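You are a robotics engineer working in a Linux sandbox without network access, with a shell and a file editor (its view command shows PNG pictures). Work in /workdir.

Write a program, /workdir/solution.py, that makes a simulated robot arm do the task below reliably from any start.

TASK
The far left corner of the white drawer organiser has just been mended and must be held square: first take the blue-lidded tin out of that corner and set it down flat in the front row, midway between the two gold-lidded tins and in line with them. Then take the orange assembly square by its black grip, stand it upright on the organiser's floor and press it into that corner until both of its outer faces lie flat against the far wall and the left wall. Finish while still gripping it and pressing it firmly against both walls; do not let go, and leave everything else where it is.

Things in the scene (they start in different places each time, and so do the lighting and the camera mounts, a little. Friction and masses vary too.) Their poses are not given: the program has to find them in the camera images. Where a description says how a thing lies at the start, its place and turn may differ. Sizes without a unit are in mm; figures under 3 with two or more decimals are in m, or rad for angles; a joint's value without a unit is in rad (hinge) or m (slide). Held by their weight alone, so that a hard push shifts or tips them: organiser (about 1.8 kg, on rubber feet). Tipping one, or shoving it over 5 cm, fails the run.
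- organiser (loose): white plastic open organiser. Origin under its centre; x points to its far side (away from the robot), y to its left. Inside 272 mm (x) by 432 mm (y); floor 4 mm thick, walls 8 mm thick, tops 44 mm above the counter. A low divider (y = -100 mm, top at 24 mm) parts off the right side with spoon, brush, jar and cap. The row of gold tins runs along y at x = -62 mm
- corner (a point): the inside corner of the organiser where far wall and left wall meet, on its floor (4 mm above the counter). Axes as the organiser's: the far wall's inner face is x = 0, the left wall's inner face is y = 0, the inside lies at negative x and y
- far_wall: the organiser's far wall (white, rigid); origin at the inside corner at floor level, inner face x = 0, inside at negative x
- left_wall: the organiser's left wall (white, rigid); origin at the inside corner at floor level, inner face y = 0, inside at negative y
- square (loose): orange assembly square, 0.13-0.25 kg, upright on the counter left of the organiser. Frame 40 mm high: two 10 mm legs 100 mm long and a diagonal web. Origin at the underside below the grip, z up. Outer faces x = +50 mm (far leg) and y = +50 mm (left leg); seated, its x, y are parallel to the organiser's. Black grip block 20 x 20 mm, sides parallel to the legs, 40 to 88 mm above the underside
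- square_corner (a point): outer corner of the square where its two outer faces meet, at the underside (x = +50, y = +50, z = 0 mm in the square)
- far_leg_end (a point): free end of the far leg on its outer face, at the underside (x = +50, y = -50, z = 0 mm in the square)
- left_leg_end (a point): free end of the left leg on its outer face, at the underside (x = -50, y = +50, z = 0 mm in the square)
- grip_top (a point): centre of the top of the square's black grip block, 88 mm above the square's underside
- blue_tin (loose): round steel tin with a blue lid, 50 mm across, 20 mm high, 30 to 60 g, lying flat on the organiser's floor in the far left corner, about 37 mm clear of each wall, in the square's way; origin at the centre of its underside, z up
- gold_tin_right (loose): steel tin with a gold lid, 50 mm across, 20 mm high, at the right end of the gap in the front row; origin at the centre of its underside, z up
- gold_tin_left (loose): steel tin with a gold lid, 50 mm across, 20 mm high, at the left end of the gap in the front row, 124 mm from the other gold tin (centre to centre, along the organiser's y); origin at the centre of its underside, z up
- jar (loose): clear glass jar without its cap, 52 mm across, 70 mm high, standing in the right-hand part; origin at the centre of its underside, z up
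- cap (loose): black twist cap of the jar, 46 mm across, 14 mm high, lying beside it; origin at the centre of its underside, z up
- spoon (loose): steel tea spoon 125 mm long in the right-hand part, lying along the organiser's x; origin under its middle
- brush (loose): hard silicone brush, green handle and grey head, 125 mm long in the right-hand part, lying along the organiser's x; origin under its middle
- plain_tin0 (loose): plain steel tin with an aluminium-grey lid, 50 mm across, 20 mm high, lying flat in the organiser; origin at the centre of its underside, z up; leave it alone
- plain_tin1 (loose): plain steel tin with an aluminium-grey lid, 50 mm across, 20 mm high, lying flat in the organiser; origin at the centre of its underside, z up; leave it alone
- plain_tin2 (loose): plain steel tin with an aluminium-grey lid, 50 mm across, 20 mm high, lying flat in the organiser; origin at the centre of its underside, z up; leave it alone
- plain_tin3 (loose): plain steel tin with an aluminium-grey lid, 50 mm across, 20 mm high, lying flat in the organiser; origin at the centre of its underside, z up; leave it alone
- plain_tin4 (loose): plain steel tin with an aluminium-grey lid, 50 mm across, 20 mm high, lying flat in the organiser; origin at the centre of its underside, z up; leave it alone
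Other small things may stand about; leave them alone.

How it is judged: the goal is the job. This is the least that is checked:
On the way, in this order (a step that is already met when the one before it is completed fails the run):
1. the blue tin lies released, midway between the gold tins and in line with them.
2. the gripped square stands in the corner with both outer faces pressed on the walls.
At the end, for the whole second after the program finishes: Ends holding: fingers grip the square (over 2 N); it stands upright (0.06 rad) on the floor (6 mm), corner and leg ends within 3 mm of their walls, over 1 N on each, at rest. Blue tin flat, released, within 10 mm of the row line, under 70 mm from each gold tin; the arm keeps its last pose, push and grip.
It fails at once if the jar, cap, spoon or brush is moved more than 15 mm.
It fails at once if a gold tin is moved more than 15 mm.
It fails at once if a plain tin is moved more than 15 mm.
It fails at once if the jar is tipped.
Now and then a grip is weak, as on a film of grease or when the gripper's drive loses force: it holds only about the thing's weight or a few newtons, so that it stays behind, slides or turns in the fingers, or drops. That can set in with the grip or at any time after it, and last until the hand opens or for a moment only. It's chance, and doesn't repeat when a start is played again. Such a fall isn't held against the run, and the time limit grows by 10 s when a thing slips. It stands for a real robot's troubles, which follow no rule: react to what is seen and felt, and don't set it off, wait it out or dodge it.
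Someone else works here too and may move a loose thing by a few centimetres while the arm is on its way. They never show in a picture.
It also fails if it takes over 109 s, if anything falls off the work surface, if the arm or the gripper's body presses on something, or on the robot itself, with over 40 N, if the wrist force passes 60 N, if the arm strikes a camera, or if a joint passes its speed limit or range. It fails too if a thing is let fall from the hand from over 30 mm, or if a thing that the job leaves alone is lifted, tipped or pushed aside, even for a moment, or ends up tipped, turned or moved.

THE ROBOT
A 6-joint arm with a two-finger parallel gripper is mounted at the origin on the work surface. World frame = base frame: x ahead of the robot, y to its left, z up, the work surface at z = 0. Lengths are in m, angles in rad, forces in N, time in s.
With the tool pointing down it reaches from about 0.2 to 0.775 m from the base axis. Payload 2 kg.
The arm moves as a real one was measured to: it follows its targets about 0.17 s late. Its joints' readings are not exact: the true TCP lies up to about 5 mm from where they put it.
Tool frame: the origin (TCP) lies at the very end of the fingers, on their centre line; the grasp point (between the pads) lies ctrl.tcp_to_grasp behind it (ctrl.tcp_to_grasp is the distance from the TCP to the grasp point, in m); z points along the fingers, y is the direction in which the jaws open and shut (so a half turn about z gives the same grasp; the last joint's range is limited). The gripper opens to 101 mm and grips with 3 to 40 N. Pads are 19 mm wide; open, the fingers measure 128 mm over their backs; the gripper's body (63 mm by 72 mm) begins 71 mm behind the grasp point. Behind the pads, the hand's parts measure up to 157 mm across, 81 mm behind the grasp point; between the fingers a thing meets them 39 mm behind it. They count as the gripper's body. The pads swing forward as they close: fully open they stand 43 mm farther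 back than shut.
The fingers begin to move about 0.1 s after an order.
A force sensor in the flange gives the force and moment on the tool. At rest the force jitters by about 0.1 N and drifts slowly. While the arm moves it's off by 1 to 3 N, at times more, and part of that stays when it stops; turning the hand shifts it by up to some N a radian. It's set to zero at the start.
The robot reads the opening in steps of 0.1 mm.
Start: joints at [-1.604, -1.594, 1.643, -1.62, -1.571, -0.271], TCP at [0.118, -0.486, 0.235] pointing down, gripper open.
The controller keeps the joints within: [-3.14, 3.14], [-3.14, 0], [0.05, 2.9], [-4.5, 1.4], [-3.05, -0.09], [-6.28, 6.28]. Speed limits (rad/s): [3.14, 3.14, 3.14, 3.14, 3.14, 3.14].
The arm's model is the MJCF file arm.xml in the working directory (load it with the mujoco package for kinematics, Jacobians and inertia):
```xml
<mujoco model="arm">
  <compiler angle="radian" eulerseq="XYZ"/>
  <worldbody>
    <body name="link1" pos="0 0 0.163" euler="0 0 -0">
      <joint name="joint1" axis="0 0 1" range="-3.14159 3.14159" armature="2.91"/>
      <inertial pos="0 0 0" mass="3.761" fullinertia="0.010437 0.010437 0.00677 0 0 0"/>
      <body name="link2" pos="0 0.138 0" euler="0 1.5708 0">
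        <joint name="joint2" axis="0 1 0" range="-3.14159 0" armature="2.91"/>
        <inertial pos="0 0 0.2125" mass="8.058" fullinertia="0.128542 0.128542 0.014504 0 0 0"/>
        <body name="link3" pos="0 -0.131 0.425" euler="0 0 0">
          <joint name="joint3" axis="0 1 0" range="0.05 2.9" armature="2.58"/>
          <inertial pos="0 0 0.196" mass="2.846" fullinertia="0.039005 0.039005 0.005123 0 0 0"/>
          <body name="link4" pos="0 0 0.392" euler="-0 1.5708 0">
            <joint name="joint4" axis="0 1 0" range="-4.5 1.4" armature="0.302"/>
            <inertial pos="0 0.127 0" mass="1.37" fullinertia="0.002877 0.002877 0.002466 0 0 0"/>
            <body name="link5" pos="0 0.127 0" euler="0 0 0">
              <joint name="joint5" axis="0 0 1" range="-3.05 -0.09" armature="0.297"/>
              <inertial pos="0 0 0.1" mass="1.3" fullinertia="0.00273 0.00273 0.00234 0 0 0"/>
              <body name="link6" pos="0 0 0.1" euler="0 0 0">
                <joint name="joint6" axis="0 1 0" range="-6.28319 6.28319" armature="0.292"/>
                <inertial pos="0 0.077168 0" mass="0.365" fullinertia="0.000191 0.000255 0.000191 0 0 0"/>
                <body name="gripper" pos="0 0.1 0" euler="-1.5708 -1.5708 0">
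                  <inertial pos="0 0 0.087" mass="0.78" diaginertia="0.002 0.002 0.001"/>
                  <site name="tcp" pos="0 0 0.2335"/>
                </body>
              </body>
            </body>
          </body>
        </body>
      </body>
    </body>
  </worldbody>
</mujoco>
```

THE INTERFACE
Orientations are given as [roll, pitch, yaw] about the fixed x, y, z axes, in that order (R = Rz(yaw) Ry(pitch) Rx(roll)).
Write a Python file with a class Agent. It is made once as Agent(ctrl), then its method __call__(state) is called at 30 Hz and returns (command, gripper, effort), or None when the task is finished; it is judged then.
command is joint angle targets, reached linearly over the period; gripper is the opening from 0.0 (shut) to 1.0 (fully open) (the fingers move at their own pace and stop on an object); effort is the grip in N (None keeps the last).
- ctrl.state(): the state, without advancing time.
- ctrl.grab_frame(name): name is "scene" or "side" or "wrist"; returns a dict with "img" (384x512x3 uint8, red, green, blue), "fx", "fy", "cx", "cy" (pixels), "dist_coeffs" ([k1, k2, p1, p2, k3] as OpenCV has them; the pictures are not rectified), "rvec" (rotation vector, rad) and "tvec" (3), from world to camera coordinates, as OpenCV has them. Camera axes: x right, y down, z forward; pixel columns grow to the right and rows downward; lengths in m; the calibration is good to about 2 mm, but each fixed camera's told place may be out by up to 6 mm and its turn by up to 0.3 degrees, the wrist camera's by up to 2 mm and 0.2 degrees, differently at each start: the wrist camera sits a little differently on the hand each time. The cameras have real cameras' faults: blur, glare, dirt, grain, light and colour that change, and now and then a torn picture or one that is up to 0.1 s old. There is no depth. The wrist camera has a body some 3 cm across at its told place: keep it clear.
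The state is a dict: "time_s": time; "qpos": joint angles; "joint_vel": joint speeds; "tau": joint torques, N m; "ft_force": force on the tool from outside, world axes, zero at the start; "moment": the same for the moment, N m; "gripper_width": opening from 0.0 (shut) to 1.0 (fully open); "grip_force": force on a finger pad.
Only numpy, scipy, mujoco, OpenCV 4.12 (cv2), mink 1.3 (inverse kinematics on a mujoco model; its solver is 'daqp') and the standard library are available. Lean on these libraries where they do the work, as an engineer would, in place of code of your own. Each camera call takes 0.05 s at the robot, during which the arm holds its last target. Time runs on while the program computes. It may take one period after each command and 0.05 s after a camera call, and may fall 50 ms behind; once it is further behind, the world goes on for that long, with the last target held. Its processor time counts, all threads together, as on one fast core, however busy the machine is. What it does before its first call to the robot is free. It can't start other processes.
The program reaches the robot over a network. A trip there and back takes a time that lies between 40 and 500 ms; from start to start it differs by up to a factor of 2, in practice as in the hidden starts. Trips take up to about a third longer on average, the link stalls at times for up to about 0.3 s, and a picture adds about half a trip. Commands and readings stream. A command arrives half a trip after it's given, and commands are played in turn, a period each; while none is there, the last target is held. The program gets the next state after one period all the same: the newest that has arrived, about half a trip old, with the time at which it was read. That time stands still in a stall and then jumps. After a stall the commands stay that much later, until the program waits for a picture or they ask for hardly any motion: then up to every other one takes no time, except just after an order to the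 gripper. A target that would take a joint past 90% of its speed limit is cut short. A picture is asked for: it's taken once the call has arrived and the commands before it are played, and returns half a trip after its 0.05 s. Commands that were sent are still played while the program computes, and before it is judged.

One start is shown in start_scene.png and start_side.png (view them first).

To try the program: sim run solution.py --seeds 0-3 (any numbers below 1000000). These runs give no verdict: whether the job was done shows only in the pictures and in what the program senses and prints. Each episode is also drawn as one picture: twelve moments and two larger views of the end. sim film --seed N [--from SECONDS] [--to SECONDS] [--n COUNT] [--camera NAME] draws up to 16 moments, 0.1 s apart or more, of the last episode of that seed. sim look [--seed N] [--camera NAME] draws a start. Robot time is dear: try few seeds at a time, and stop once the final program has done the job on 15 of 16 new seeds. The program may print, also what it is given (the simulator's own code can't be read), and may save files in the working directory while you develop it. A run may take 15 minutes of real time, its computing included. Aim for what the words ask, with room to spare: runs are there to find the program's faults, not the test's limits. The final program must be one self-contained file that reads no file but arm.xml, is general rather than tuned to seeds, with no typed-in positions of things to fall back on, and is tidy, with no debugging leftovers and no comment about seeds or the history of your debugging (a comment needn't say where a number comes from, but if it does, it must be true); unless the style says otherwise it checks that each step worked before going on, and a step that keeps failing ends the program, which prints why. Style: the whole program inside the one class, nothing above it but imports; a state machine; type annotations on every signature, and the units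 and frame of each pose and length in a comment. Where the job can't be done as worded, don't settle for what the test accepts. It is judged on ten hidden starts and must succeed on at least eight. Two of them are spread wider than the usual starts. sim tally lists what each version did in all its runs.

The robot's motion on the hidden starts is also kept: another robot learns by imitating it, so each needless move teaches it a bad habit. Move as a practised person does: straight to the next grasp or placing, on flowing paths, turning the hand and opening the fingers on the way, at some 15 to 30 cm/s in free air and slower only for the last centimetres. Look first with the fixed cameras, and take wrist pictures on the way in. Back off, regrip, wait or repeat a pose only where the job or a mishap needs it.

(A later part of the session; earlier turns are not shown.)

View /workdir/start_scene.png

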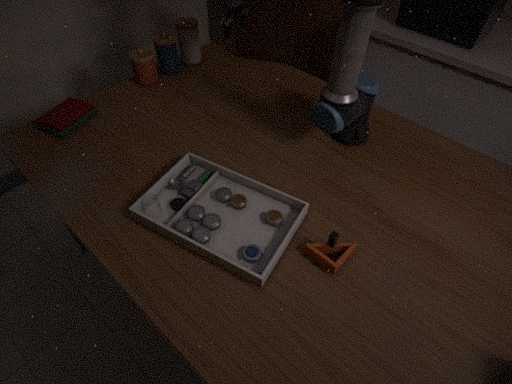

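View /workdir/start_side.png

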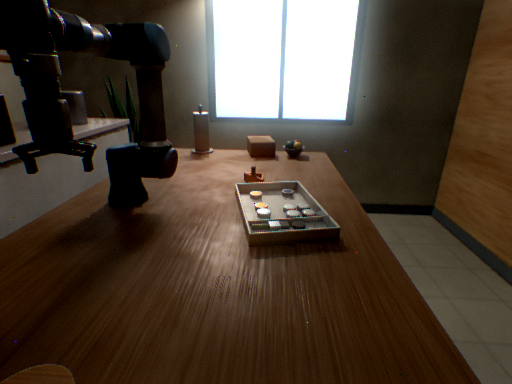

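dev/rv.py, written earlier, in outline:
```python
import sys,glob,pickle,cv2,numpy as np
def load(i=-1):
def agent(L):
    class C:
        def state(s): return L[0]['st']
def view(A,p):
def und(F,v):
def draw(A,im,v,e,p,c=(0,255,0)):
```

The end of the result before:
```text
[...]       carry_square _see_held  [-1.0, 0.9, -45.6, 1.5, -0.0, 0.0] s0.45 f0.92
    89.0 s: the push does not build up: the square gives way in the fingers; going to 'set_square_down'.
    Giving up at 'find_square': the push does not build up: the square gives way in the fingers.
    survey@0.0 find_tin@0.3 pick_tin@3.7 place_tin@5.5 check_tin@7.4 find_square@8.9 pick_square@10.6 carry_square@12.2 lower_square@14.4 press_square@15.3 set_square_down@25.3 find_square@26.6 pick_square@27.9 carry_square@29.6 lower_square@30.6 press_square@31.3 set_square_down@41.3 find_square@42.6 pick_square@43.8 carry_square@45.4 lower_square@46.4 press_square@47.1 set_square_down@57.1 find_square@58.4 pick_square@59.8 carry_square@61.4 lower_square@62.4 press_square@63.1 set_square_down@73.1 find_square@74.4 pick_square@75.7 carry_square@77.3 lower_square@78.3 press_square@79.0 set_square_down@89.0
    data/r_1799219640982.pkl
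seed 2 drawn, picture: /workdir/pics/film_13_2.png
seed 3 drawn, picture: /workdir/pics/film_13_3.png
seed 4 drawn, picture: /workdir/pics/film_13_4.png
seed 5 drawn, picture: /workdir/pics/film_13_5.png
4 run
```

```bash
cd /workdir; ls data; python - <<'E'
import sys; sys.path.insert(0,'dev')
from rv import *
for k in(-1,-2):
  L,P=load(k); A=agent(L); n=0
  for i,l in enumerate(L):
    if l['name']=='press_square' and l['st']['time_s']<24 and i%5==0:
        A.state=s=l['st']; m=A._measured_hand(); c=l['corner']; R=A._matrix(c)[:3,:3]
        print('%.2f'%s['time_s'],A._relative(c,l['hand'])[:3]*1e3,A._relative(c,m)[:3]*1e3,'F',s['ft_force']@R,'M',s['moment']@R,'push',l['push'])
  print()
E
```

```text
c_1799218421942.pkl
c_1799218467765.pkl
c_1799218508597.pkl
c_1799218552374.pkl
c_1799218591112.pkl
looks.txt
p_1799218128950.pkl
p_1799218129955.pkl
r_1799219167179.pkl
r_1799219371017.pkl
r_1799219640982.pkl
r_1799219641206.pkl
16.07 [-50.44 -53.04  47.8 ] [-53.05 -55.43  52.96] F [-0.38 -0.54 -1.95] M [ 0.01 -0.02  0.01] push [-0.05  0.34  0.48]
16.23 [-50.16 -52.78  47.49] [-51.37 -53.74  48.9 ] F [ 0.68 -1.42 -1.68] M [ 0.02 -0.    0.02] push [-0.39  0.29  0.2 ]
16.40 [-50.08 -52.73  47.42] [-50.67 -53.11  47.76] F [ 0.15 -0.91 -2.23] M [ 0.01 -0.01  0.02] push [-0.29  0.2   0.14]
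16.57 [-50.06 -52.71  47.41] [-50.37 -52.82  47.34] F [ 0.13 -0.86 -1.71] M [ 0.   -0.    0.01] push [-0.38  0.2   0.23]
16.73 [-49.81 -52.45  47.14] [-50.23 -52.75  47.28] F [ 0.03 -0.96 -1.82] M [ 0.01 -0.    0.01] push [-0.24  0.17  0.17]
16.90 [-49.56 -52.23  46.87] [-50.2  -52.67  47.16] F [-0.25 -1.16 -1.6 ] M [-0.    0.    0.02] push [-0.2   0.35  0.31]
17.07 [-49.44 -52.14  46.76] [-49.98 -52.44  46.94] F [-0.25 -0.7  -2.39] M [ 0.   -0.01  0.02] push [-0.26  0.32 -0.35]
17.23 [-49.4  -52.08  46.7 ] [-49.71 -52.24  46.77] F [-0.62 -0.75 -1.29] M [-0.05  0.04  0.01] push [0.1  0.33 0.63]
17.40 [-49.21 -51.87  46.68] [-49.55 -52.19  46.69] F [-1.04 -1.01 -0.82] M [-0.09  0.07 -0.01] push [0.33 0.4  1.27]
17.57 [-48.99 -51.68  46.65] [-49.45 -52.11  46.63] F [-0.84 -1.1  -0.42] M [-0.14  0.09 -0.01] push [0.24 0.56 1.43]
17.73 [-48.89 -51.61  46.59] [-49.34 -51.99  46.63] F [-1.74 -1.8  -0.03] M [-0.33  0.37  0.02] push [1.   1.23 1.71]
17.90 [-48.93 -51.57  46.58] [-49.27 -51.89  46.54] F [-3.66 -1.99  1.13] M [-0.48  0.86  0.05] push [2.7  1.57 2.93]
18.07 [-48.91 -51.43  46.67] [-49.21 -51.83  46.55] F [-4.16 -2.38  1.99] M [-0.55  1.12  0.05] push [3.87 1.99 3.96]
18.23 [-48.76 -51.28  46.69] [-49.25 -51.78  46.52] F [-3.89 -2.58  1.84] M [-0.66  1.05  0.04] push [3.76 2.22 3.99]
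18.40 [-48.64 -51.22  46.6 ] [-49.23 -51.72  46.55] F [-3.8  -2.49  0.97] M [-0.74  1.03  0.06] push [3.5  2.43 3.17]
18.57 [-48.7  -51.18  46.59] [-49.21 -51.65  46.52] F [-5.28 -2.89  2.06] M [-0.87  1.45  0.04] push [4.81 2.76 3.76]
18.73 [-48.79 -51.09  46.75] [-49.16 -51.6   46.5 ] F [-6.27 -3.01  3.03] M [-0.93  1.78  0.06] push [6.18 3.07 5.13]
18.90 [-48.72 -50.99  46.82] [-49.17 -51.58  46.52] F [-5.66 -3.28  2.18] M [-1.03  1.53  0.04] push [5.76 3.34 4.82]
19.07 [-48.52 -50.88  46.64] [-49.22 -51.38  46.55] F [-4.43 -2.72  0.85] M [-0.75  1.15  0.05] push [4.31 2.63 2.99]
19.23 [-48.51 -50.8   46.57] [-49.18 -51.28  46.59] F [-5.3  -2.77  1.42] M [-0.8   1.46  0.06] push [4.83 2.63 3.21]
19.39 [-48.73 -50.73  46.82] [-49.09 -51.26  46.54] F [-7.41 -2.77  4.  ] M [-0.92  2.13  0.04] push [7.21 2.92 5.63]
19.57 [-48.79 -50.67  46.99] [-49.15 -51.24  46.5 ] F [-7.14 -3.14  2.83] M [-1.04  1.97  0.04] push [7.44 3.37 5.56]
19.73 [-48.49 -50.56  46.7 ] [-49.18 -51.05  46.63] F [-4.07 -2.73 -0.06] M [-0.66  1.14  0.05] push [4.48 2.7  2.46]
19.90 [-48.3  -50.39  46.48] [-49.17 -50.87  46.68] F [-4.25 -2.28  0.05] M [-0.58  1.17  0.05] push [3.65 1.88 1.7 ]
20.07 [-48.6  -50.3   46.81] [-49.09 -50.76  46.55] F [-7.82 -2.17  4.43] M [-0.66  2.33  0.05] push [7.2  2.03 5.46]
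20.23 [-48.94 -50.29  47.2 ] [-49.08 -50.74  46.48] F [-9.02 -2.76  4.98] M [-0.92  2.67  0.04] push [9.69 2.89 7.5 ]
20.40 [-48.62 -50.22  46.87] [-49.15 -50.63  46.67] F [-4.13 -2.41 -0.48] M [-0.67  1.2   0.06] push [5.29 2.94 2.5 ]
20.57 [-48.15 -49.95  46.37] [-49.26 -50.34  46.76] F [-2.16 -1.89 -2.32] M [-0.25  0.64  0.06] push [ 2.01  1.08 -0.11]
20.73 [-48.34 -49.8   46.51] [-49.13 -50.24  46.64] F [-6.85 -1.69  2.42] M [-0.26  1.93  0.06] push [5.37 1.03 3.28]
20.89 [-48.84 -49.79  47.01] [-49.03 -50.11  46.45] F [-12.03  -2.14   9.03] M [-0.55  3.55  0.03] push [11.84  1.76 10.27]
21.07 [-48.94 -49.78  47.22] [-49.09 -50.1   46.54] F [-7.9  -2.67  3.46] M [-0.82  2.29  0.04] push [9.38 2.61 7.01]
21.23 [-48.44 -49.57  46.72] [-49.24 -49.93  46.72] F [-2.91 -1.84 -1.47] M [-0.3   0.68  0.05] push [3.1  1.74 1.03]
21.40 [-48.1  -49.32  46.24] [-49.19 -49.79  46.81] F [-2.99 -1.43 -1.07] M [-0.18  0.84  0.07] push [2.13 0.93 0.27]
21.57 [-48.53 -49.25  46.72] [-49.08 -49.63  46.5 ] F [-8.81 -1.35  5.39] M [-0.31  2.62  0.04] push [7.67 0.88 6.01]
21.73 [-49.02 -49.26  47.22] [-49.06 -49.53  46.43] F [-11.04  -2.14   7.85] M [-0.65  3.32  0.04] push [12.15  1.91 10.77]
21.90 [-48.75 -49.17  47.05] [-49.18 -49.52  46.56] F [-4.83 -3.    0.47] M [-0.71  1.46  0.06] push [6.4  2.64 3.93]
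22.07 [-48.25 -49.    46.55] [-49.24 -49.55  46.83] F [-0.66 -3.56 -2.71] M [-0.74  0.34  0.09] push [ 0.85  2.91 -0.71]
22.23 [-48.18 -48.94  46.33] [-49.16 -49.49  46.7 ] F [-3.56 -3.87 -0.41] M [-0.93  1.21  0.09] push [3.23 3.38 1.34]
22.40 [-48.68 -48.96  46.83] [-49.03 -49.41  46.48] F [-10.91  -4.29   8.17] M [-1.12  3.38  0.06] push [10.21  3.86  8.71]
22.57 [-49.04 -48.93  47.29] [-49.05 -49.43  46.45] F [-9.59 -4.73  6.23] M [-1.21  2.99  0.08] push [11.35  4.46  9.58]
22.73 [-48.59 -48.82  46.89] [-49.21 -49.45  46.6 ] F [-2.87 -4.64 -1.7 ] M [-1.21  0.82  0.09] push [4.26 4.44 1.8 ]
22.90 [-48.1  -48.77  46.39] [-49.24 -49.41  46.81] F [-1.51 -4.9  -2.71] M [-1.28  0.42  0.1 ] push [ 1.06  4.6  -0.93]
23.06 [-48.35 -48.79  46.53] [-49.1  -49.4   46.64] F [-5.91 -5.33  2.58] M [-1.37  1.79  0.11] push [4.96 4.97 3.15]
23.23 [-48.85 -48.79  47.03] [-49.   -49.38  46.46] F [-12.12  -5.16   9.89] M [-1.49  3.7   0.07] push [12.28  5.23 11.34]
23.40 [-48.93 -48.71  47.28] [-49.08 -49.4   46.58] F [-7.79 -5.1   3.8 ] M [-1.51  2.3   0.09] push [9.43 5.23 7.8 ]
23.57 [-48.43 -48.69  46.78] [-49.21 -49.42  46.73] F [-1.25 -5.96 -2.9 ] M [-1.54  0.34  0.1 ] push [ 2.18  5.73 -0.1 ]
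23.73 [-48.08 -48.7   46.29] [-49.18 -49.36  46.84] F [-2.92 -6.05 -1.95] M [-1.62  0.68  0.11] push [ 1.84  5.77 -0.32]
23.90 [-48.51 -48.71  46.65] [-49.05 -49.36  46.58] F [-8.87 -5.81  5.85] M [-1.6   2.63  0.1 ] push [7.29 5.8  5.7 ]

17.36 [-50.8  -53.28  48.89] [-54.22 -56.5   56.26] F [-0.37  1.88 -1.2 ] M [ 0.05  0.01 -0.01] push [-0.52 -0.42  1.29]
17.52 [-50.54 -53.03  48.87] [-51.73 -54.51  51.27] F [-4.12 -0.27 11.22] M [-0.28  0.88  0.08] push [1.26 0.72 7.8 ]
17.68 [-50.78 -53.12  49.37] [-50.27 -53.81  50.78] F [-5.26 -2.17 18.26] M [-0.55  1.41  0.12] push [ 4.57  2.59 19.61]
17.85 [-50.9  -53.22  49.87] [-49.83 -53.52  50.67] F [-5.78 -2.4  18.24] M [-0.63  1.43  0.06] push [ 5.    3.14 20.6 ]
18.02 [-50.57 -52.93  50.19] [-49.87 -53.41  50.85] F [-3.12 -1.16 14.39] M [-0.34  0.64  0.06] push [ 2.74  2.15 17.36]
18.19 [-50.12 -52.62  50.04] [-49.94 -53.37  51.08] F [-0.3  -0.36 10.06] M [-0.03 -0.27 -0.01] push [-0.56  0.95 12.88]
18.36 [-50.06 -52.59  50.15] [-49.87 -53.13  51.19] F [-0.69 -1.04  9.01] M [-0.25  0.01  0.  ] push [-0.7   1.2  10.96]
18.52 [-50.31 -52.73  50.63] [-49.71 -53.06  51.15] F [-4.34 -2.6  11.85] M [-0.66  1.06 -0.04] push [ 2.84  2.78 13.52]
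18.69 [-50.29 -52.62  51.03] [-49.72 -53.04  51.14] F [-4.64 -2.84 11.14] M [-0.74  1.17 -0.04] push [ 4.27  3.55 13.8 ]
18.86 [-49.84 -52.32  50.87] [-49.76 -53.02  51.36] F [-1.62 -1.2   7.12] M [-0.35  0.14 -0.04] push [1.2  2.15 9.97]
19.02 [-49.47 -52.17  50.68] [-49.8  -52.78  51.54] F [-0.28 -0.4   4.71] M [-0.3  -0.26 -0.07] push [-1.18  1.43  6.87]
19.18 [-49.68 -52.26  51.02] [-49.66 -52.74  51.55] F [-4.25 -1.74  7.61] M [-0.7   0.91 -0.07] push [2.12 2.59 9.08]
19.35 [-50.05 -52.3   51.52] [-49.58 -52.71  51.48] F [-7.86 -2.96 10.83] M [-1.05  2.11 -0.06] push [ 6.89  4.08 12.66]
19.52 [-49.83 -52.1   51.6 ] [-49.64 -52.72  51.54] F [-4.98 -2.68  6.86] M [-0.9   1.25 -0.07] push [ 5.3   3.76 10.12]
19.69 [-49.33 -51.85  51.18] [-49.69 -52.54  51.79] F [-0.47 -0.37  2.56] M [-0.28 -0.11 -0.08] push [0.25 1.72 5.62]
19.85 [-49.1  -51.75  51.16] [-49.68 -52.31  51.84] F [-1.34 -0.29  2.76] M [-0.32  0.15 -0.07] push [-0.23  1.04  4.53]
20.02 [-49.54 -51.8   51.64] [-49.54 -52.25  51.68] F [-6.53 -1.39  7.4 ] M [-0.73  1.75 -0.08] push [4.8  2.27 8.66]
20.18 [-49.84 -51.77  52.08] [-49.49 -52.22  51.67] F [-8.91 -2.33  9.13] M [-0.97  2.48 -0.09] push [ 8.79  3.59 11.42]
20.35 [-49.45 -51.57  51.77] [-49.57 -52.2   51.82] F [-4.34 -1.37  3.97] M [-0.68  1.05 -0.09] push [4.39 2.93 6.74]
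20.52 [-48.95 -51.3   51.38] [-49.66 -51.91  52.04] F [-0.17  1.11  0.28] M [-0.08 -0.09 -0.06] push [-0.41  0.38  2.86]
20.68 [-48.97 -51.23  51.62] [-49.56 -51.79  51.96] F [-3.16 -0.05  3.12] M [-0.29  0.74 -0.09] push [1.31 0.86 4.38]
20.85 [-49.47 -51.29  52.12] [-49.43 -51.74  51.78] F [-8.73 -1.89  8.41] M [-0.82  2.5  -0.08] push [7.58 2.76 9.73]
21.02 [-49.6  -51.25  52.31] [-49.42 -51.7   51.87] F [-8.5  -2.21  6.24] M [-0.94  2.29 -0.09] push [8.69 3.55 9.5 ]
21.18 [-49.12 -50.99  51.82] [-49.53 -51.6   52.06] F [-3.18 -0.43  1.83] M [-0.42  0.73 -0.08] push [3.41 2.09 4.75]
21.36 [-48.68 -50.75  51.65] [-49.61 -51.31  52.14] F [-1.67  0.7   0.03] M [-0.12  0.19 -0.05] push [0.22 0.53 2.16]
21.52 [-48.98 -50.75  52.05] [-49.48 -51.22  52.01] F [-5.71 -0.49  4.5 ] M [-0.47  1.51 -0.08] push [4.06 1.41 5.73]
21.68 [-49.47 -50.81  52.54] [-49.37 -51.19  51.9 ] F [-10.36  -1.65   8.49] M [-0.94  2.91 -0.09] push [ 9.62  3.06 10.23]
21.86 [-49.33 -50.69  52.36] [-49.45 -51.17  52.02] F [-6.69 -1.36  3.56] M [-0.87  1.85 -0.09] push [7.58 3.26 7.27]
22.02 [-48.83 -50.36  51.89] [-49.52 -50.97  52.27] F [-1.56  1.42 -0.18] M [-0.1   0.32 -0.07] push [1.64 0.7  2.56]
22.19 [-48.55 -50.17  51.91] [-49.57 -50.76  52.2 ] F [-2.05  1.16  0.71] M [-0.12  0.59 -0.08] push [0.77 0.13 2.07]
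22.35 [-49.   -50.24  52.4 ] [-49.41 -50.7   52.01] F [-7.21 -0.36  5.31] M [-0.63  2.18 -0.1 ] push [6.09 1.68 6.66]
22.52 [-49.4  -50.28  52.74] [-49.34 -50.61  52.01] F [-9.76 -1.75  6.81] M [-1.    2.97 -0.1 ] push [10.17  3.29  9.42]
22.69 [-49.06 -50.06  52.33] [-49.43 -50.63  52.19] F [-4.85 -0.66  1.15] M [-0.63  1.45 -0.1 ] push [5.91 2.65 4.55]
22.86 [-48.56 -49.72  51.88] [-49.52 -50.33  52.41] F [-1.16  1.14 -1.67] M [-0.06  0.32 -0.07] push [1.01 0.29 0.88]
23.02 [-48.56 -49.66  52.04] [-49.48 -50.21  52.25] F [-3.86  0.6   1.54] M [-0.26  1.11 -0.09] push [2.46 0.54 2.71]
23.18 [-49.06 -49.78  52.54] [-49.37 -50.13  52.  ] F [-9.87 -1.63  6.99] M [-0.84  2.93 -0.09] push [8.73 2.69 8.18]
23.36 [-49.32 -49.73  52.79] [-49.33 -50.08  52.04] F [-9.64 -2.28  6.1 ] M [-0.99  2.87 -0.09] push [10.48  3.67  9.13]
23.52 [-48.86 -49.45  52.32] [-49.4  -50.07  52.25] F [-3.95 -0.7   0.9 ] M [-0.51  1.25 -0.09] push [4.84 2.46 3.8 ]
23.69 [-48.4  -49.19  51.85] [-49.5  -49.74  52.43] F [-1.78  0.48 -1.63] M [-0.12  0.42 -0.07] push [0.97 0.48 0.61]
23.85 [-48.65 -49.21  52.2 ] [-49.4  -49.67  52.25] F [-5.36 -0.52  2.48] M [-0.4   1.62 -0.09] push [4.09 1.34 3.54]
```

```bash
cd /workdir; python - <<'E'
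import sys; sys.path.insert(0,'dev')
from rv import *
L,P=load(-2); A=agent(L); n=0
for i,l in enumerate(L):
    t=l['st']['time_s']
    if (12.9<t<13.9 or 15.8<t<17.7 or 26.5<t<29.5 or 31.8<t<37) and i%4==0:
        A.state=s=l['st']; m=A._measured_hand(); c=l['corner']; R=A._matrix(c)[:3,:3]
        print('%.2f'%s['time_s'],l['name'][:5],A._relative(c,l['hand'])[:3]*1e3,A._relative(c,m)[:3]*1e3,'F',s['ft_force']@R,'M',s['moment']@R,'w %.1f g %.1f'%(s['gripper_width']*101,s['grip_force']))
E
sim film --seed 4 --from 15.9 --to 27.2 --n 6 --camera wrist
```

```text
12.91 pick_ [-383.42  212.81   41.  ] [-383.45  212.77   47.1 ] F [-0.24  0.6   0.49] M [ 0.06 -0.    0.  ] w 55.0 g 0.0
13.04 pick_ [-383.42  212.81   41.  ] [-383.48  212.77   42.75] F [0.14 1.01 0.18] M [ 0.06 -0.   -0.  ] w 55.0 g 0.0
13.18 pick_ [-383.42  212.81   41.  ] [-383.46  212.79   41.4 ] F [0.02 1.21 0.13] M [ 0.08 -0.01 -0.01] w 46.8 g 0.0
13.32 pick_ [-383.42  212.81   41.  ] [-383.41  212.8    41.08] F [0.03 1.75 1.28] M [ 0.08 -0.01 -0.01] w 28.7 g 0.0
13.45 carry [-383.42  212.81   41.56] [-383.23  212.9    41.31] F [-1.32  0.48  5.27] M [-0.16  0.15 -0.06] w 19.2 g 35.4
13.58 carry [-383.42  212.81   49.03] [-383.22  212.91   41.32] F [-1.38  0.79  5.08] M [-0.18  0.14 -0.06] w 19.2 g 35.4
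13.72 carry [-383.4   212.8    69.77] [-383.21  212.92   41.38] F [0.15 1.37 1.28] M [ 0.11 -0.34 -0.03] w 19.2 g 35.0
13.84 carry [-381.15  210.85   92.1 ] [-383.63  212.65   43.07] F [ 0.61  1.18 -2.21] M [ 0.05 -0.   -0.01] w 19.2 g 34.9
15.84 carry [-64. -64. 105.] [-79.13 -50.64 104.87] F [-0.48  1.09 -2.06] M [-0.07 -0.12 -0.01] w 19.2 g 34.9
15.97 lower [-63.03 -63.27 104.94] [-67.71 -59.34 104.89] F [-0.47  1.36 -2.23] M [-0.04 -0.09 -0.  ] w 19.2 g 34.9
16.48 lower [-62.3  -62.78 100.2 ] [-63.18 -63.27 104.92] F [-1.32  1.22 -1.74] M [0.03 0.03 0.  ] w 19.2 g 34.9
16.62 lower [-59.79 -61.07  83.86] [-63.16 -63.26 104.88] F [-0.71  1.41 -1.55] M [0.1  0.02 0.  ] w 19.6 g 16.1
16.76 lower [-57.13 -59.16  68.02] [-62.82 -63.06 103.38] F [-0.29  1.42 -1.3 ] M [ 0.03  0.03 -0.01] w 18.9 g 45.5
16.88 lower [-55.53 -57.86  60.52] [-61.48 -62.29  95.62] F [-1.05  1.87 -0.56] M [ 0.04  0.03 -0.01] w 18.9 g 45.5
17.02 lower [-53.57 -56.04  54.45] [-59.07 -60.56  79.42] F [ 0.68  2.04 -1.43] M [ 0.07  0.   -0.01] w 18.9 g 45.5
17.15 lower [-51.54 -54.02  49.97] [-57.14 -59.04  67.98] F [-0.34  1.26 -1.56] M [ 0.04  0.   -0.  ] w 18.9 g 45.5
17.28 press [-51.   -53.48  48.95] [-55.36 -57.5   59.87] F [-0.54  1.6  -0.68] M [ 0.05  0.03 -0.01] w 18.9 g 45.5
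17.42 press [-50.62 -53.12  48.77] [-53.34 -55.63  53.8 ] F [ 0.09  0.74 -1.38] M [ 0.04 -0.01 -0.01] w 18.9 g 45.5
17.55 press [-50.58 -53.04  48.97] [-51.38 -54.35  51.12] F [-4.29 -1.03 13.21] M [-0.35  1.02  0.08] w 18.9 g 47.5
17.68 press [-50.78 -53.12  49.37] [-50.27 -53.81  50.78] F [-5.26 -2.17 18.26] M [-0.55  1.41  0.12] w 18.9 g 48.1
26.62 press [-49.02 -47.63  52.68] [-49.33 -48.21  52.18] F [-7.77 -2.18  2.92] M [-1.08  2.23 -0.08] w 18.9 g 46.1
26.75 press [-48.62 -47.44  52.28] [-49.45 -48.2   52.35] F [-3.43 -1.3  -1.31] M [-0.82  0.85 -0.07] w 18.9 g 45.5
26.88 press [-48.34 -47.35  51.9 ] [-49.47 -48.13  52.44] F [-2.6  -1.26 -1.5 ] M [-0.84  0.62 -0.07] w 18.9 g 45.4
27.02 press [-48.62 -47.42  52.16] [-49.4  -48.07  52.35] F [-6.34 -2.15  2.26] M [-1.19  1.84 -0.07] w 18.9 g 46.1
27.15 press [-49.02 -47.52  52.56] [-49.29 -48.09  52.2 ] F [-11.03  -3.37   7.56] M [-1.59  3.3  -0.07] w 18.9 g 46.7
27.29 set_s [-49.41 -47.65  52.86] [-49.25 -48.09  52.16] F [-11.37  -3.62   8.11] M [-1.65  3.48 -0.07] w 18.9 g 46.9
27.42 set_s [-52.56 -51.07  52.86] [-49.33 -48.18  52.24] F [-7.3  -3.13  3.74] M [-1.46  2.22 -0.08] w 18.9 g 46.1
27.55 set_s [-60.85 -60.06  52.86] [-49.4 -48.   52.4] F [-2.04 -1.27 -0.52] M [-0.86  0.6  -0.01] w 19.7 g 11.4
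27.69 set_s [-68.21 -68.06  52.86] [-50.33 -48.58  52.58] F [ 0.19  1.45 -1.31] M [ 0.13 -0.05 -0.01] w 19.7 g 11.4
27.82 set_s [-70.   -70.    52.86] [-54.96 -53.57  52.66] F [ 0.31  1.53 -0.63] M [ 0.1  -0.05 -0.01] w 19.7 g 11.4
27.96 set_s [-70.   -70.    52.19] [-62.35 -61.63  52.66] F [-0.21  1.56 -1.45] M [ 0.02  0.02 -0.01] w 19.7 g 11.4
28.09 set_s [-70.   -70.    50.17] [-67.71 -67.48  52.71] F [-0.91  1.73 -1.92] M [-0.02  0.06 -0.  ] w 19.7 g 11.4
28.22 set_s [-70.   -70.    47.52] [-69.47 -69.38  52.55] F [ 0.18  1.66 -2.31] M [ 0.03 -0.   -0.02] w 19.7 g 11.4
28.35 set_s [-70.   -70.    45.59] [-69.87 -69.9   51.7 ] F [-0.93  0.26  2.97] M [-0.08  0.27  0.02] w 19.7 g 12.0
28.48 set_s [-69.97 -70.01  45.67] [-69.57 -70.2   50.32] F [-0.97 -1.43  6.96] M [-0.46  0.18 -0.03] w 19.8 g 12.1
28.62 set_s [-69.74 -70.11  49.48] [-69.43 -70.31  48.19] F [-3.28 -1.76 13.39] M [-0.64  0.49 -0.03] w 19.9 g 11.6
28.75 set_s [-69.66 -70.14  50.78] [-69.29 -70.33  47.58] F [-7.39 -0.53 21.22] M [-0.62  2.21 -0.1 ] w 19.9 g 10.1
28.88 set_s [-69.66 -70.14  50.78] [-69.46 -70.33  47.88] F [0.59 0.44 1.82] M [-0.23 -0.38 -0.05] w 19.9 g 7.3
29.02 set_s [-69.66 -70.14  50.78] [-69.81 -70.1   49.45] F [-0.33  2.18 -1.62] M [ 0.06  0.   -0.01] w 19.9 g 7.3
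29.15 set_s [-69.66 -70.14  50.78] [-69.76 -70.13  50.31] F [-0.17  2.62 -2.13] M [ 0.06  0.01 -0.01] w 19.9 g 7.3
29.28 find_ [-69.66 -70.14  50.96] [-69.67 -70.15  50.67] F [-0.33  1.9  -0.46] M [ 0.07 -0.01 -0.01] w 28.1 g 0.0
29.42 find_ [-69.66 -70.14  55.79] [-69.67 -70.13  50.76] F [-0.15  1.84 -0.57] M [ 0.06  0.   -0.01] w 45.1 g 0.0
31.88 pick_ [-70.38 -69.98  45.  ] [-70.41 -70.01  48.83] F [-0.26  1.14  0.16] M [ 0.05 -0.01 -0.01] w 55.0 g 0.0
32.02 pick_ [-70.38 -69.98  45.  ] [-70.43 -70.    45.84] F [-0.42  1.73  0.53] M [ 0.06 -0.01 -0.01] w 53.9 g 0.0
32.15 pick_ [-70.38 -69.98  45.  ] [-70.39 -69.98  45.19] F [-0.82  0.83 -0.23] M [ 0.04  0.   -0.01] w 38.3 g 0.0
32.28 pick_ [-70.38 -69.98  45.  ] [-70.38 -69.98  45.04] F [-0.91  0.9   0.02] M [ 0.04  0.01 -0.  ] w 21.4 g 0.0
32.42 carry [-70.38 -69.98  47.76] [-70.18 -70.01  45.33] F [-2.1   1.34  3.33] M [ 0.01  0.18 -0.02] w 19.2 g 35.1
32.55 carry [-69.2  -68.87  56.98] [-70.18 -70.    45.34] F [-2.22  1.55  3.26] M [ 0.02  0.18 -0.02] w 19.2 g 35.1
32.69 carry [-65.09 -65.02  59.99] [-70.41 -70.    45.72] F [-1.35  1.6  -2.2 ] M [ 0.04  0.04 -0.01] w 19.2 g 34.9
32.83 carry [-64. -64.  60.] [-70.35 -69.73  50.28] F [-0.94  1.76 -1.81] M [ 0.01  0.05 -0.  ] w 19.2 g 34.9
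32.96 carry [-64. -64.  60.] [-67.91 -67.71  56.75] F [-0.86  0.51 -1.28] M [ 0.02  0.01 -0.01] w 19.2 g 34.9
33.47 lower [-63.4  -63.93  59.8 ] [-63.95 -64.26  59.78] F [-0.44  1.31 -2.06] M [ 0.03  0.   -0.01] w 19.2 g 34.9
33.60 lower [-60.07 -61.27  58.11] [-63.91 -64.24  59.79] F [-0.57  1.18 -2.04] M [ 0.03  0.01 -0.01] w 19.2 g 34.9
33.73 lower [-55.85 -57.73  54.53] [-63.84 -64.21  59.78] F [-0.49  0.69 -2.01] M [ 0.01  0.03 -0.  ] w 19.2 g 34.9
33.87 lower [-52.84 -54.87  49.44] [-62.51 -63.18  59.2 ] F [-0.3   1.42 -1.65] M [ 0.01  0.04 -0.  ] w 19.2 g 34.9
34.00 lower [-51.25 -53.28  46.12] [-59.15 -60.41  57.08] F [-0.51  1.37 -1.36] M [ 0.05  0.01 -0.01] w 19.2 g 34.9
34.13 press [-50.91 -52.95  45.63] [-55.66 -57.36  53.36] F [-0.72  1.36 -1.79] M [ 0.04 -0.   -0.01] w 19.2 g 34.9
34.27 press [-50.6  -52.64  45.3 ] [-52.92 -54.81  48.76] F [-0.12  1.48 -1.67] M [ 0.07 -0.   -0.01] w 19.2 g 34.9
34.40 press [-50.5  -52.54  45.19] [-51.73 -53.57  46.42] F [-0.7   1.3  -1.78] M [ 0.05  0.01 -0.  ] w 19.2 g 34.9
34.53 press [-50.5  -52.5   45.25] [-51.05 -53.01  45.63] F [-1.49  0.79  1.25] M [-0.03  0.19 -0.01] w 19.2 g 35.2
34.67 press [-50.55 -52.53  45.65] [-50.58 -52.75  45.52] F [-1.71  0.57  3.03] M [-0.12  0.33 -0.01] w 19.2 g 35.4
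34.81 press [-50.4  -52.36  45.71] [-50.42 -52.61  45.52] F [-1.77  0.27  3.23] M [-0.16  0.34 -0.02] w 19.2 g 35.5
34.94 press [-50.14 -52.14  45.47] [-50.41 -52.6   45.58] F [-0.88  0.32  0.91] M [-0.12 -0.08 -0.03] w 19.2 g 35.2
35.07 press [-49.92 -51.99  45.17] [-50.44 -52.56  45.64] F [-0.34  0.9  -0.36] M [-0.05 -0.13 -0.03] w 19.2 g 35.1
35.21 press [-49.9  -51.93  45.19] [-50.31 -52.37  45.66] F [-1.19  0.43  0.87] M [-0.09  0.13 -0.02] w 19.2 g 35.1
35.33 press [-49.95 -51.92  45.54] [-50.06 -52.19  45.58] F [-1.64  0.25  2.49] M [-0.11  0.3  -0.02] w 19.2 g 35.4
35.48 press [-49.88 -51.79  45.75] [-49.82 -52.07  45.54] F [-2.09  0.18  3.39] M [-0.16  0.37 -0.02] w 19.2 g 35.5
35.60 press [-49.66 -51.62  45.6 ] [-49.83 -52.03  45.56] F [-1.16  0.13  1.43] M [-0.18  0.09 -0.02] w 19.2 g 35.4
35.74 press [-49.38 -51.45  45.21] [-49.85 -51.95  45.66] F [-0.38  0.78 -0.44] M [-0.05 -0.16 -0.02] w 19.2 g 35.1
35.87 press [-49.3  -51.36  45.13] [-49.82 -51.84  45.66] F [-1.24  0.59  0.05] M [-0.1   0.04 -0.01] w 19.2 g 35.1
36.01 press [-49.36 -51.32  45.42] [-49.61 -51.71  45.57] F [-2.9  -0.09  3.24] M [-0.25  0.66  0.  ] w 19.2 g 35.4
36.14 press [-49.53 -51.27  45.82] [-49.5  -51.68  45.5 ] F [-5.89 -0.53  6.38] M [-0.56  1.55  0.03] w 19.2 g 35.8
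36.27 press [-49.53 -51.19  45.92] [-49.53 -51.64  45.54] F [-5.51 -1.    5.05] M [-0.66  1.45  0.04] w 19.2 g 35.8
36.40 press [-49.26 -51.06  45.57] [-49.57 -51.6   45.61] F [-3.01 -0.6   1.89] M [-0.53  0.76  0.02] w 19.2 g 35.3
36.53 press [-48.95 -50.88  45.22] [-49.61 -51.36  45.78] F [-1.1   1.12 -0.85] M [-0.06  0.1  -0.01] w 19.2 g 35.0
36.67 press [-48.87 -50.76  45.29] [-49.58 -51.27  45.68] F [-2.19  0.37  0.67] M [-0.23  0.49  0.01] w 19.2 g 35.2
36.80 press [-49.15 -50.75  45.68] [-49.47 -51.24  45.62] F [-6.21 -0.94  5.4 ] M [-0.58  1.77  0.04] w 19.2 g 35.7
36.94 press [-49.49 -50.78  46.08] [-49.38 -51.21  45.57] F [-9.36 -1.94  8.13] M [-0.94  2.7   0.05] w 19.2 g 36.0
picture: /workdir/pics/part_0_4.png
```

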